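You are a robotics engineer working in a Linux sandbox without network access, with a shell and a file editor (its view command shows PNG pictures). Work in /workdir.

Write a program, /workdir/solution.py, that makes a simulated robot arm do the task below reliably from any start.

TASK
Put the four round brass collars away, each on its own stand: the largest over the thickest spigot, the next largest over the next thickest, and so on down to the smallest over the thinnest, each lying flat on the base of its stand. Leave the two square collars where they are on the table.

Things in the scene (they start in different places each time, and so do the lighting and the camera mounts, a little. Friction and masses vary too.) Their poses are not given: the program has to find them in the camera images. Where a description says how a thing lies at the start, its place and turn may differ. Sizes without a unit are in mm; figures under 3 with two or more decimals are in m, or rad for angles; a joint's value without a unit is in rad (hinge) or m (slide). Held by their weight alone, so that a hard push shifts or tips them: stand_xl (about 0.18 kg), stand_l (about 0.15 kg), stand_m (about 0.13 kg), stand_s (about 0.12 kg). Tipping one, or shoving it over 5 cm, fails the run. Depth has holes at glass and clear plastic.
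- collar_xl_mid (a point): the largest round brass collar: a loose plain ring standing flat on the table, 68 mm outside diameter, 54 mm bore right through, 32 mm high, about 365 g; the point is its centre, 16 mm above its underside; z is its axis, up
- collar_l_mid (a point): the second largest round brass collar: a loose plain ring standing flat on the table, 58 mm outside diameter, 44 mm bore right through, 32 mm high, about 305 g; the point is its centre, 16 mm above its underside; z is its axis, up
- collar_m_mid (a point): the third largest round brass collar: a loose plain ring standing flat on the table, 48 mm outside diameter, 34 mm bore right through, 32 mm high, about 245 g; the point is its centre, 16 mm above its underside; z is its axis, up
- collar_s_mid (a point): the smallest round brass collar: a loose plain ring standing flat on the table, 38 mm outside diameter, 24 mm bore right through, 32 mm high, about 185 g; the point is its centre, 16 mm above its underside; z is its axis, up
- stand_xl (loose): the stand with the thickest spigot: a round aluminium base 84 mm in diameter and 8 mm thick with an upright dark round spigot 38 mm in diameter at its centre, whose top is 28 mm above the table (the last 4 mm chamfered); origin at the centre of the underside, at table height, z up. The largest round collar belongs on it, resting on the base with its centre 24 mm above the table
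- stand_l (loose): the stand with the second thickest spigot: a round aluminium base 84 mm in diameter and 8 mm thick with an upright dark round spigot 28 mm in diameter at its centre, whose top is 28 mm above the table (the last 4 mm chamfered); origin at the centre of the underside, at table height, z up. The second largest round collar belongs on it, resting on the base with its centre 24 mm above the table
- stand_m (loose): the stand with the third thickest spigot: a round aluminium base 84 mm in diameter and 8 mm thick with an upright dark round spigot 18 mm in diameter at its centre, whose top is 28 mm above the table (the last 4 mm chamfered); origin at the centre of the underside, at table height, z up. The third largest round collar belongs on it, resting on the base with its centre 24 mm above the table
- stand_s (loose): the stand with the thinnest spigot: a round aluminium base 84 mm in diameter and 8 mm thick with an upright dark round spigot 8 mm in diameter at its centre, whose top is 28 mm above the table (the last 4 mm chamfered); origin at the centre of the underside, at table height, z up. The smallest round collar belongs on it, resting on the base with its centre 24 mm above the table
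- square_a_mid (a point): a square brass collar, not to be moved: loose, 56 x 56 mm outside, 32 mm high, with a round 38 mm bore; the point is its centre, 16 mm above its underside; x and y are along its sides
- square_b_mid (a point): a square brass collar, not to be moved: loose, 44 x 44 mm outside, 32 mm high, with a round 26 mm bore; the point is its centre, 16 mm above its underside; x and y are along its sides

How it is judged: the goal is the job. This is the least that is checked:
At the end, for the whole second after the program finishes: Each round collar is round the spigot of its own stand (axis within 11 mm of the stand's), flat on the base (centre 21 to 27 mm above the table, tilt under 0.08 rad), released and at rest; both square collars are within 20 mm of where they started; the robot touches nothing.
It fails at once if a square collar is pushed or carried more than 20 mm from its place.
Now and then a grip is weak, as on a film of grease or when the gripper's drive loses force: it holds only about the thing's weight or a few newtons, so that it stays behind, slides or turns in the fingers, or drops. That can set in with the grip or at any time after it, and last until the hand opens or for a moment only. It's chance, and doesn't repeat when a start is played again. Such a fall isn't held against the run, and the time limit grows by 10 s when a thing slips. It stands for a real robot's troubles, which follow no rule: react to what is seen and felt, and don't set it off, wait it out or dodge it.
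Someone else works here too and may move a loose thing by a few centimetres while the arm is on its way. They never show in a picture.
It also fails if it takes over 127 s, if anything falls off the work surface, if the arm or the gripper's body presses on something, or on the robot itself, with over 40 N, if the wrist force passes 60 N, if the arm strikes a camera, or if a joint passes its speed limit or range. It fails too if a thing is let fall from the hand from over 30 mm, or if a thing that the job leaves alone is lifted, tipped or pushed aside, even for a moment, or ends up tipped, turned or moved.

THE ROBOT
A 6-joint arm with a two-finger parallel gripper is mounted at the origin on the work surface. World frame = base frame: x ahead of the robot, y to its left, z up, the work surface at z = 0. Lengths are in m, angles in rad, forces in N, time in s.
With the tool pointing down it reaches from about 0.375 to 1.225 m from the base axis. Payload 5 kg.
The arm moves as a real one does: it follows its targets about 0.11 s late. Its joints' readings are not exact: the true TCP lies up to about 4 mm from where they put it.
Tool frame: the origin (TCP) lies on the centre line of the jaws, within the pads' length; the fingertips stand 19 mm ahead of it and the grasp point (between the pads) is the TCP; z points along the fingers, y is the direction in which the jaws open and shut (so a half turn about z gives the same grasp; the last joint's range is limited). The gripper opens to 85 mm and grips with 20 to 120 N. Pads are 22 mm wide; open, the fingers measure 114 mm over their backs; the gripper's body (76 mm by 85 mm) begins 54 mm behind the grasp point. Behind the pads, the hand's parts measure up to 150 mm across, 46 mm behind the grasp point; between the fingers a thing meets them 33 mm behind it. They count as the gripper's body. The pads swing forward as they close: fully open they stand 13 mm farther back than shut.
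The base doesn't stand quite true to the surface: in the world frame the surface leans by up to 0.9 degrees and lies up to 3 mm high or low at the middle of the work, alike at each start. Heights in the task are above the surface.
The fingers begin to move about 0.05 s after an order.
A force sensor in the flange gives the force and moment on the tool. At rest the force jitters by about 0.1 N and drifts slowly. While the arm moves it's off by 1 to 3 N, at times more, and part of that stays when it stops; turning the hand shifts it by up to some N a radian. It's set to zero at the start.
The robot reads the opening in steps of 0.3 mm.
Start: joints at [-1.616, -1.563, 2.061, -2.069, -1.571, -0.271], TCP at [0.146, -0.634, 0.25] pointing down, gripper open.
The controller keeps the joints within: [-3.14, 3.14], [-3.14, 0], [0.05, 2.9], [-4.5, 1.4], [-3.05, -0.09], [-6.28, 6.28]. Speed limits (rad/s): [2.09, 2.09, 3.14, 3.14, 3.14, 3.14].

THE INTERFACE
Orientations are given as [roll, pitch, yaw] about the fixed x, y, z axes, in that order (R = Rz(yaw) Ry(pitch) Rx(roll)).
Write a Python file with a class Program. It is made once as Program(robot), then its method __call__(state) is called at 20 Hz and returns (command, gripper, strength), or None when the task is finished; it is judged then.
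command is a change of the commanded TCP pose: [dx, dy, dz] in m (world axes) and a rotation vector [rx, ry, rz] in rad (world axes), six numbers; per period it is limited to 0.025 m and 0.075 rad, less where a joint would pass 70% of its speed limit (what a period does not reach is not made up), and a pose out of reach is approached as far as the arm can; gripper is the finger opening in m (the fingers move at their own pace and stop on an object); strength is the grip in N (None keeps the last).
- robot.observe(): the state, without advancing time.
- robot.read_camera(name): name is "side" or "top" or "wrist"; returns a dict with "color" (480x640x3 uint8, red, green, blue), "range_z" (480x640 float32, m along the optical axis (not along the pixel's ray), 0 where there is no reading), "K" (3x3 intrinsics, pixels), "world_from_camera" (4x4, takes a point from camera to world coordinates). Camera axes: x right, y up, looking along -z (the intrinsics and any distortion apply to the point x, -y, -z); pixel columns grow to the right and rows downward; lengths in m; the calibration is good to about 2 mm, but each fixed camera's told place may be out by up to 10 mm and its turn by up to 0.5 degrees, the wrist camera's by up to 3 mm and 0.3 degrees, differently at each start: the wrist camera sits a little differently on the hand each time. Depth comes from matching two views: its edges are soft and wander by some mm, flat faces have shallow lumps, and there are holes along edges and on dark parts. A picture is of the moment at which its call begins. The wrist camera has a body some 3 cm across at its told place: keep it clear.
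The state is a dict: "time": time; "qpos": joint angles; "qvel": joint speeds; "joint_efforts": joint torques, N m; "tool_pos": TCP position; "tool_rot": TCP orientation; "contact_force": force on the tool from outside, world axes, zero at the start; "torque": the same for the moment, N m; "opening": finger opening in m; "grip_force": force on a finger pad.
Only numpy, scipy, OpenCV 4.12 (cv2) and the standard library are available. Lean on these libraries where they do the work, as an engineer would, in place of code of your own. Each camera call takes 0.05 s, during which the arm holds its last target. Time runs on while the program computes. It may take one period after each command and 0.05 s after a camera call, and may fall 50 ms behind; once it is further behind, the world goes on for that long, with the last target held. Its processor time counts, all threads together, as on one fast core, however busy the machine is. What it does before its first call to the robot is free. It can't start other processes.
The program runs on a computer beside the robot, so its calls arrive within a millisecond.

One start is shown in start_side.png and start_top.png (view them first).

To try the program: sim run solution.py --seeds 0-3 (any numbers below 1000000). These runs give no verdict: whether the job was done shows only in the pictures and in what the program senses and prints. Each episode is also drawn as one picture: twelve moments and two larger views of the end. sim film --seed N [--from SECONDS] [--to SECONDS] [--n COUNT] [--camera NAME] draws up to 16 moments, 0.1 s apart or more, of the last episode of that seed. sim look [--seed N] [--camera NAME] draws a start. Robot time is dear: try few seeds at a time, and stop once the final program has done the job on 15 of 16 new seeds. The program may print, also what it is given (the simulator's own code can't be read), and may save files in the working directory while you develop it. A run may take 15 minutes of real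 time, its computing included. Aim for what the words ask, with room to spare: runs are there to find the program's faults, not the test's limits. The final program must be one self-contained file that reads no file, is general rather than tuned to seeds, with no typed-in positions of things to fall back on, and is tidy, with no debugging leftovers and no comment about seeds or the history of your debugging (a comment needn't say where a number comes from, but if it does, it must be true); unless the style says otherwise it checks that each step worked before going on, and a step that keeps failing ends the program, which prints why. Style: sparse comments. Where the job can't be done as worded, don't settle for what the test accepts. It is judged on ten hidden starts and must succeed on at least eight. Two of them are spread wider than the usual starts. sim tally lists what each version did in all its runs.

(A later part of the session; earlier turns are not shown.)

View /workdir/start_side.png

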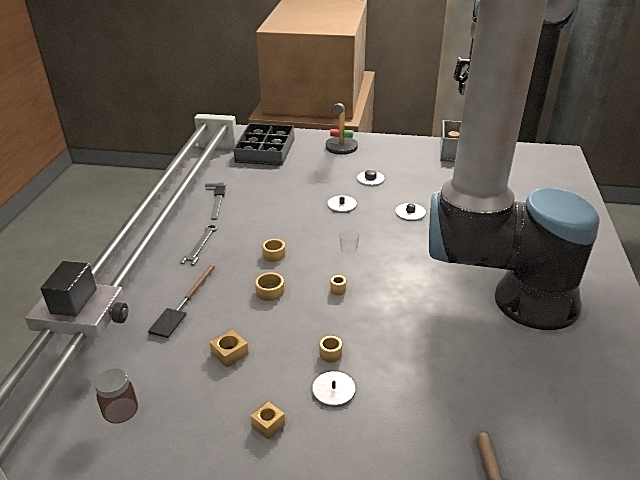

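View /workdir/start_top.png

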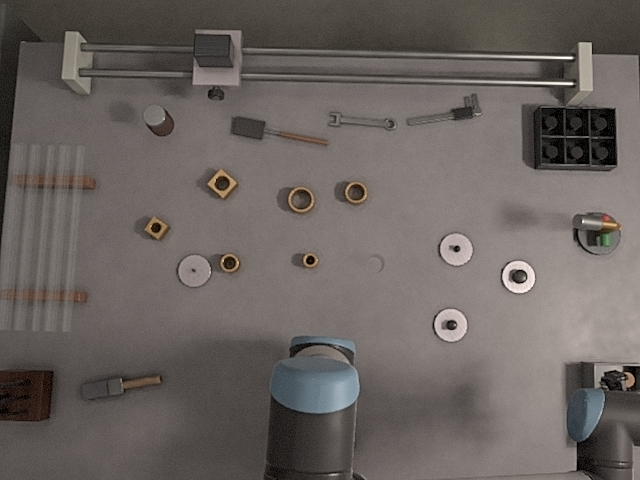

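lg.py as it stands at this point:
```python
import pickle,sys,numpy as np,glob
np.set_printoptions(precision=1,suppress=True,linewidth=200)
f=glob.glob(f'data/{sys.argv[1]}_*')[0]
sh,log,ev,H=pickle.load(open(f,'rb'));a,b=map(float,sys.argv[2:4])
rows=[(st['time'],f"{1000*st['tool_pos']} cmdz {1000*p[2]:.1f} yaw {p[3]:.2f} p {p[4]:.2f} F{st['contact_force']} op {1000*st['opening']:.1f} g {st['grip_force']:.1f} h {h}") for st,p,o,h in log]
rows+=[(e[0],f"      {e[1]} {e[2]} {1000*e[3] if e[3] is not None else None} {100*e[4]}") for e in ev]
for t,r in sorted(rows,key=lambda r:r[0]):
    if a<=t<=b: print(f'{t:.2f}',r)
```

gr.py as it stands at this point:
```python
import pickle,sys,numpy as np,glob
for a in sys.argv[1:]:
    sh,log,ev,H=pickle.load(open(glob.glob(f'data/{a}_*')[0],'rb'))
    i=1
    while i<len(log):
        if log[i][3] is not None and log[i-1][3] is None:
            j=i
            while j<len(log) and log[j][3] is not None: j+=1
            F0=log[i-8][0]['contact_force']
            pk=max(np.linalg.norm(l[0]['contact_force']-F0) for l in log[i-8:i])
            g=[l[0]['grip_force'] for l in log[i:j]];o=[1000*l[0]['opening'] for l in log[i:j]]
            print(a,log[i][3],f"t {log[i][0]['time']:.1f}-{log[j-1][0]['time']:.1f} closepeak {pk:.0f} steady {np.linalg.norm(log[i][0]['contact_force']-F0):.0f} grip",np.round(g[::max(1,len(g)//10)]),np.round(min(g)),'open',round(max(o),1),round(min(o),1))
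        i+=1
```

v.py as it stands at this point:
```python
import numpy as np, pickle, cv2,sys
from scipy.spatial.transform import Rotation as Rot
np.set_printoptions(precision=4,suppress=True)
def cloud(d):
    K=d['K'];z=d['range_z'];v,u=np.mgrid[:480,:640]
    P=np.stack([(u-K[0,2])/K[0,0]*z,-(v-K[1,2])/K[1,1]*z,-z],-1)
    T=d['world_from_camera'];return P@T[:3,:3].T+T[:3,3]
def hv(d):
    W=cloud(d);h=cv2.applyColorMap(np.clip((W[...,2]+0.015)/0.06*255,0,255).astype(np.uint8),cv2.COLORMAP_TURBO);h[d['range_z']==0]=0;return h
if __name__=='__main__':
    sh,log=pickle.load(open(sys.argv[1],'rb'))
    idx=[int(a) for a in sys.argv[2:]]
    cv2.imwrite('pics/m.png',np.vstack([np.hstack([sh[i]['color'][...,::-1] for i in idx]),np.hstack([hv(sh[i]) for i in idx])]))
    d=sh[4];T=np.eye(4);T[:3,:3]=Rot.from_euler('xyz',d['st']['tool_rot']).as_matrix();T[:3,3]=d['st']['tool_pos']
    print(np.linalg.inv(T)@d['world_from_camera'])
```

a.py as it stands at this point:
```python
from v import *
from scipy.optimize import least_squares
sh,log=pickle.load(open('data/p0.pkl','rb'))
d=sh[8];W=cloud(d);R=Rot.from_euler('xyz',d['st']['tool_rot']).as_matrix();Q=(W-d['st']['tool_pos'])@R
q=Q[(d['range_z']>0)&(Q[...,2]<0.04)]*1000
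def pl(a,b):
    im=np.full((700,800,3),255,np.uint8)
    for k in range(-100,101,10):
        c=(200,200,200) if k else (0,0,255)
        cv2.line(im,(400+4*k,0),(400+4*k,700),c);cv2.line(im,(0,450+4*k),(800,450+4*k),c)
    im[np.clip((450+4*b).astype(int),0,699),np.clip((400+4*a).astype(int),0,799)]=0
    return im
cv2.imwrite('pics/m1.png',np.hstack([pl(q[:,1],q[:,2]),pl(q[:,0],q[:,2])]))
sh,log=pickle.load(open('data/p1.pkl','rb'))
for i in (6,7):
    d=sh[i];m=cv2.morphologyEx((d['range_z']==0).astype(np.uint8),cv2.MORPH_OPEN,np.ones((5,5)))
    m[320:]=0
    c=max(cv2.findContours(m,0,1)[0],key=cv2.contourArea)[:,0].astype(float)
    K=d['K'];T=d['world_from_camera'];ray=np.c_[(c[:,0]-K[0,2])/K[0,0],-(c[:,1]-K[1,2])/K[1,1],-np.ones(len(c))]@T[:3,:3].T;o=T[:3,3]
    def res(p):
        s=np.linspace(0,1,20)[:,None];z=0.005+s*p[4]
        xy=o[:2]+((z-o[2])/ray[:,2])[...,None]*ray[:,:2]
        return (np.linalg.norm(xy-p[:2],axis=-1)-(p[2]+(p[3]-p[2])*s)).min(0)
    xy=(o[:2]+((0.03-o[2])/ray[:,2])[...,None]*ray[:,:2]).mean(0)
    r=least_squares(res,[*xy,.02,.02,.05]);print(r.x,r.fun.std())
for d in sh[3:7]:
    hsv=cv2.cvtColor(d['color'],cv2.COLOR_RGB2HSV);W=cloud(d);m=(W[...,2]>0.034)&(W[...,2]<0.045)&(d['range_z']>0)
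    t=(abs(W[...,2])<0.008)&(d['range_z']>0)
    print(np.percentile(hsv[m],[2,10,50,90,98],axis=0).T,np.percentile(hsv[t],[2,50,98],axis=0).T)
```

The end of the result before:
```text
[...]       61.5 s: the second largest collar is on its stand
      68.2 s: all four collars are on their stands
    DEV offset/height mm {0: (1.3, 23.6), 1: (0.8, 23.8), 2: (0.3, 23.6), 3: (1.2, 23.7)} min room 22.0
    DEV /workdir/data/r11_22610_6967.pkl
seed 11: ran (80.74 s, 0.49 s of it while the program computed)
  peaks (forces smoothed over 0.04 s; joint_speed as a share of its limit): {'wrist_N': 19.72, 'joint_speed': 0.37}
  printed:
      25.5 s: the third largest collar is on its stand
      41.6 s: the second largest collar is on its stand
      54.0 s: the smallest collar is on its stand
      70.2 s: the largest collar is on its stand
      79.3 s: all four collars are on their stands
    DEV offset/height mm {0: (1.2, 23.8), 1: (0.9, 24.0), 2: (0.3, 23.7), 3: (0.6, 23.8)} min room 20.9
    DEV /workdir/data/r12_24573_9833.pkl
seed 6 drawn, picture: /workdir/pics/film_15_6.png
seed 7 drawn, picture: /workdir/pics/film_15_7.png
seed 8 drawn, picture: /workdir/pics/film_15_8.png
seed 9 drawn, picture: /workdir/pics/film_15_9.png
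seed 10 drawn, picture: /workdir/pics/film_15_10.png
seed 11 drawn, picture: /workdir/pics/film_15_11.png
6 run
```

```bash
cd /workdir; cat > maps.py <<'EOF'
import pickle,glob,sys,numpy as np,cv2
ims=[]
for a in sys.argv[1:]:
    sh,log,ev,H=pickle.load(open(glob.glob(f'data/{a}_*')[0],'rb'))
    im=cv2.applyColorMap(np.clip(H/0.07*255,0,255).astype(np.uint8),cv2.COLORMAP_TURBO).repeat(2,0).repeat(2,1)
    for st,p,o,h in log:
        if h is not None: cv2.circle(im,(int((st['tool_pos'][1]+1.2)/0.0015),int((st['tool_pos'][0]+0.3)/0.0015)),1,(255,255,255),-1)
    ims.append(im[300:900,320:1280][::-1,::-1])
cv2.imwrite('pics/m.png',np.vstack([np.hstack(ims[i:i+2]) for i in range(0,len(ims),2)]))
EOF
python3 maps.py r7 r8 r9 r10 r11 r12
cat > ends.py <<'EOF'
import cv2,sys,numpy as np
ims=[]
for f in sys.argv[1:]:
    im=cv2.imread(f); a=np.hstack([cv2.resize(im[:225,:300],(600,450)),cv2.resize(im[450:675,900:],(600,450)),im[675:1125,600:]])[60:400]; a=a.copy(); cv2.putText(a,f,(5,20),0,0.6,(0,255,255)); ims.append(a)
cv2.imwrite('pics/m1.png',np.vstack(ims))
EOF
python3 ends.py pics/film_15_{6,7,8,9,10,11}.png; python3 lg.py r10 28.6 31; python3 lg.py r10 44.5 50 | grep -E "hand|ring|plan"
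```

View /workdir/pics/m.png

View /workdir/pics/m1.png

```text
28.62 [614.8 -43.4  22.6] cmdz 22.3 yaw 2.38 p 0.00 F[-9.1 -0.2  3.6] op 55.8 g 48.1 h None
28.68 [614.8 -43.4  22.6] cmdz 22.3 yaw 2.38 p 0.00 F[-8.6 -0.2  5.2] op 55.8 g 48.2 h None
28.73 [614.8 -43.4  22.6] cmdz 22.3 yaw 2.38 p 0.00 F[-8.8 -0.3  5.2] op 55.8 g 48.2 h None
28.77 [614.8 -43.4  22.6] cmdz 22.3 yaw 2.38 p 0.00 F[-9.  -0.1  5.1] op 55.8 g 48.2 h None
28.82 [614.8 -43.4  22.6] cmdz 22.3 yaw 2.38 p 0.00 F[-8.3 -0.2  4. ] op 55.8 g 48.0 h None
28.88 [614.7 -43.4  22.5] cmdz 22.3 yaw 2.38 p 0.00 F[-7.8 -0.7 -0.3] op 56.3 g 15.7 h None
28.93 [614.6 -43.4  22.4] cmdz 22.3 yaw 2.38 p 0.00 F[-7.9 -0.6  0. ] op 56.6 g 10.0 h None
28.98 [614.6 -43.4  22.4] cmdz 22.8 yaw 2.38 p 0.00 F[-7.6  0.2  0.6] op 56.6 g 9.4 h 1
28.98       hand True [-0.5  1.2  5. ] [  -1.    -0.6 -100. ]
29.07 [614.6 -43.4  22.4] cmdz 24.2 yaw 2.38 p 0.00 F[-7.5 -0.4 -0.6] op 56.6 g 9.2 h 1
29.12 [614.5 -43.3  22.6] cmdz 26.2 yaw 2.38 p 0.00 F[-7.8 -0.2 -1.4] op 56.6 g 9.0 h 1
29.18 [614.4 -43.3  23.2] cmdz 28.4 yaw 2.38 p 0.00 F[-7.8 -0.1 -1.8] op 56.6 g 8.8 h 1
29.23 [614.4 -43.3  24.4] cmdz 30.4 yaw 2.38 p 0.00 F[-8.  -0.1 -1.3] op 56.6 g 8.5 h 1
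29.27 [614.3 -43.3  26.2] cmdz 31.8 yaw 2.38 p 0.00 F[-8.1 -0.8 -1.2] op 56.6 g 8.0 h 1
29.32 [614.4 -43.3  28.1] cmdz 32.3 yaw 2.38 p 0.00 F[-8.8 -0.8 -1.7] op 56.6 g 7.5 h 1
29.38 [614.4 -43.3  29.9] cmdz 32.3 yaw 2.38 p 0.00 F[-7.9 -0.7 -0.4] op 56.6 g 7.0 h 1
29.43 [614.5 -43.3  31.2] cmdz 32.3 yaw 2.38 p 0.00 F[-8.7 -0.5 -1.1] op 56.6 g 7.2 h 1
29.48 [614.5 -43.3  31.8] cmdz 32.3 yaw 2.38 p 0.00 F[-8.5 -1.3 -1.4] op 56.3 g 8.9 h 1
29.52 [614.5 -43.3  32.1] cmdz 32.3 yaw 2.38 p 0.00 F[-9.1 -0.7 -1.4] op 56.3 g 9.3 h 1
29.52       hand True [-0.5  1.2 14.7] [  -1.    -0.5 -100. ]
29.62 [614.4 -43.3  32.3] cmdz 32.3 yaw 2.38 p 0.00 F[-8.4 -0.6 -1.1] op 56.3 g 9.3 h 1
29.68 [614.4 -43.3  32.3] cmdz 32.3 yaw 2.38 p 0.00 F[-8.5 -0.7 -1.5] op 56.3 g 9.3 h 1
29.73 [614.4 -43.3  32.3] cmdz 32.3 yaw 2.38 p 0.00 F[-8.2 -0.8 -1.4] op 56.3 g 9.3 h None
29.73       hand True [-0.5  1.2 14.8] [  -1.5   -0.6 -100. ]
29.82 [614.4 -43.3  32.3] cmdz 32.3 yaw 2.38 p 0.00 F[-8.2 -0.8 -1.5] op 56.3 g 9.3 h None
29.88 [614.4 -43.3  32.3] cmdz 32.3 yaw 2.38 p 0.00 F[-8.6 -0.5 -0.5] op 62.3 g 0.0 h None
29.93 [614.4 -43.3  32.3] cmdz 32.3 yaw 2.38 p 0.00 F[-8.5 -0.6 -0.7] op 69.4 g 0.0 h None
29.98 [614.5 -43.3  32.3] cmdz 33.4 yaw 2.38 p 0.00 F[-8.2 -0.7 -0.5] op 72.9 g 0.0 h None
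30.02 [614.4 -43.3  32.3] cmdz 36.6 yaw 2.38 p 0.00 F[-8.4 -0.3 -0.8] op 72.9 g 0.0 h None
30.07 [614.4 -43.3  32.8] cmdz 41.6 yaw 2.38 p 0.00 F[-8.  0. -1.] op 72.9 g 0.0 h None
30.12 [614.3 -43.3  34.3] cmdz 47.8 yaw 2.38 p 0.00 F[-8.8 -0.3 -1.7] op 72.9 g 0.0 h None
30.18 [614.2 -43.3  37.4] cmdz 54.8 yaw 2.38 p 0.00 F[-7.2  0.2 -1.2] op 72.9 g 0.0 h None
30.23 [614.2 -43.3  42. ] cmdz 61.7 yaw 2.38 p 0.00 F[-7.1 -0.1 -0.3] op 72.9 g 0.0 h None
30.27 [614.3 -43.3  47.8] cmdz 68.0 yaw 2.38 p 0.00 F[-6.9 -0.5 -1.1] op 72.9 g 0.0 h None
30.32 [614.4 -43.3  54.3] cmdz 73.0 yaw 2.38 p 0.00 F[-6.5  0.1 -1.3] op 72.9 g 0.0 h None
30.38 [614.5 -43.3  60.8] cmdz 76.2 yaw 2.38 p 0.00 F[-7.1 -1.3 -1.4] op 72.9 g 0.0 h None
30.43 [614.6 -43.4  66.8] cmdz 77.3 yaw 2.38 p 0.00 F[-7.9 -1.6  0.5] op 72.9 g 0.0 h None
30.48 [614.7 -43.4  71.6] cmdz 78.7 yaw 2.38 p 0.00 F[-8.  -0.5  0.7] op 72.9 g 0.0 h None
30.52 [614.7 -43.4  74.8] cmdz 82.9 yaw 2.38 p 0.00 F[-8.7 -0.9  0.1] op 72.9 g 0.0 h None
30.57 [614.6 -43.4  77. ] cmdz 89.6 yaw 2.38 p 0.00 F[-8.4 -0.6 -1.1] op 72.9 g 0.0 h None
30.62 [614.5 -43.3  79.7] cmdz 98.3 yaw 2.38 p 0.00 F[-7.4 -0.1 -2.3] op 72.9 g 0.0 h None
30.68 [614.4 -43.2  84. ] cmdz 108.5 yaw 2.38 p 0.00 F[-8.  -0.3 -2.3] op 72.9 g 0.0 h None
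30.73 [614.4 -43.1  90.3] cmdz 119.3 yaw 2.38 p 0.00 F[-7.6  0.3 -2.1] op 72.9 g 0.0 h None
30.77 [614.6 -43.1  98.6] cmdz 130.2 yaw 2.38 p 0.00 F[-7.7  0.2 -1.1] op 72.9 g 0.0 h None
30.82 [614.8 -43.1 108.1] cmdz 140.4 yaw 2.38 p 0.00 F[-6.6  0.1 -0.3] op 72.9 g 0.0 h None
30.88 [615.1 -43.1 118.5] cmdz 149.1 yaw 2.38 p 0.00 F[-8.2 -0.7  0.1] op 72.9 g 0.0 h None
30.93 [615.3 -43.1 128.9] cmdz 155.8 yaw 2.38 p 0.00 F[-6.4 -1.  -0.2] op 72.9 g 0.0 h None
30.98 [615.6 -43.  138.7] cmdz 160.0 yaw 2.38 p 0.00 F[-8.4 -0.   0.4] op 72.9 g 0.0 h None
45.17       hand True [-0.7  1.2  7.1] [  -0.9    0.2 -100. ]
45.73       hand True [-0.7  1.2  7.2] [  -1.4    0.3 -100. ]
45.73       plan 2 [ 641.9 -232.5   30.5 2251.5    0. ] 13.624992366792876
46.02       hand True [-0.3  1.2 28.4] [  -1.1   -0.2 -100. ]
47.92       ring 2 [641.  187.4  18.4] [  0.6  -1.4 100. ]
47.92       plan 2 [ 641.   187.4   25.2 2251.5    0. ] 2.224069033488855
48.48       ring 2 [641.3 187.2  18.4] [  0.7  -1.4 100. ]
48.48       plan 2 [ 641.3  187.2   25.3 2251.5    0. ] 2.2117832664162296
49.38       ring 2 [641.3 186.4  18.3] [  0.3  -1.3 100. ]
```

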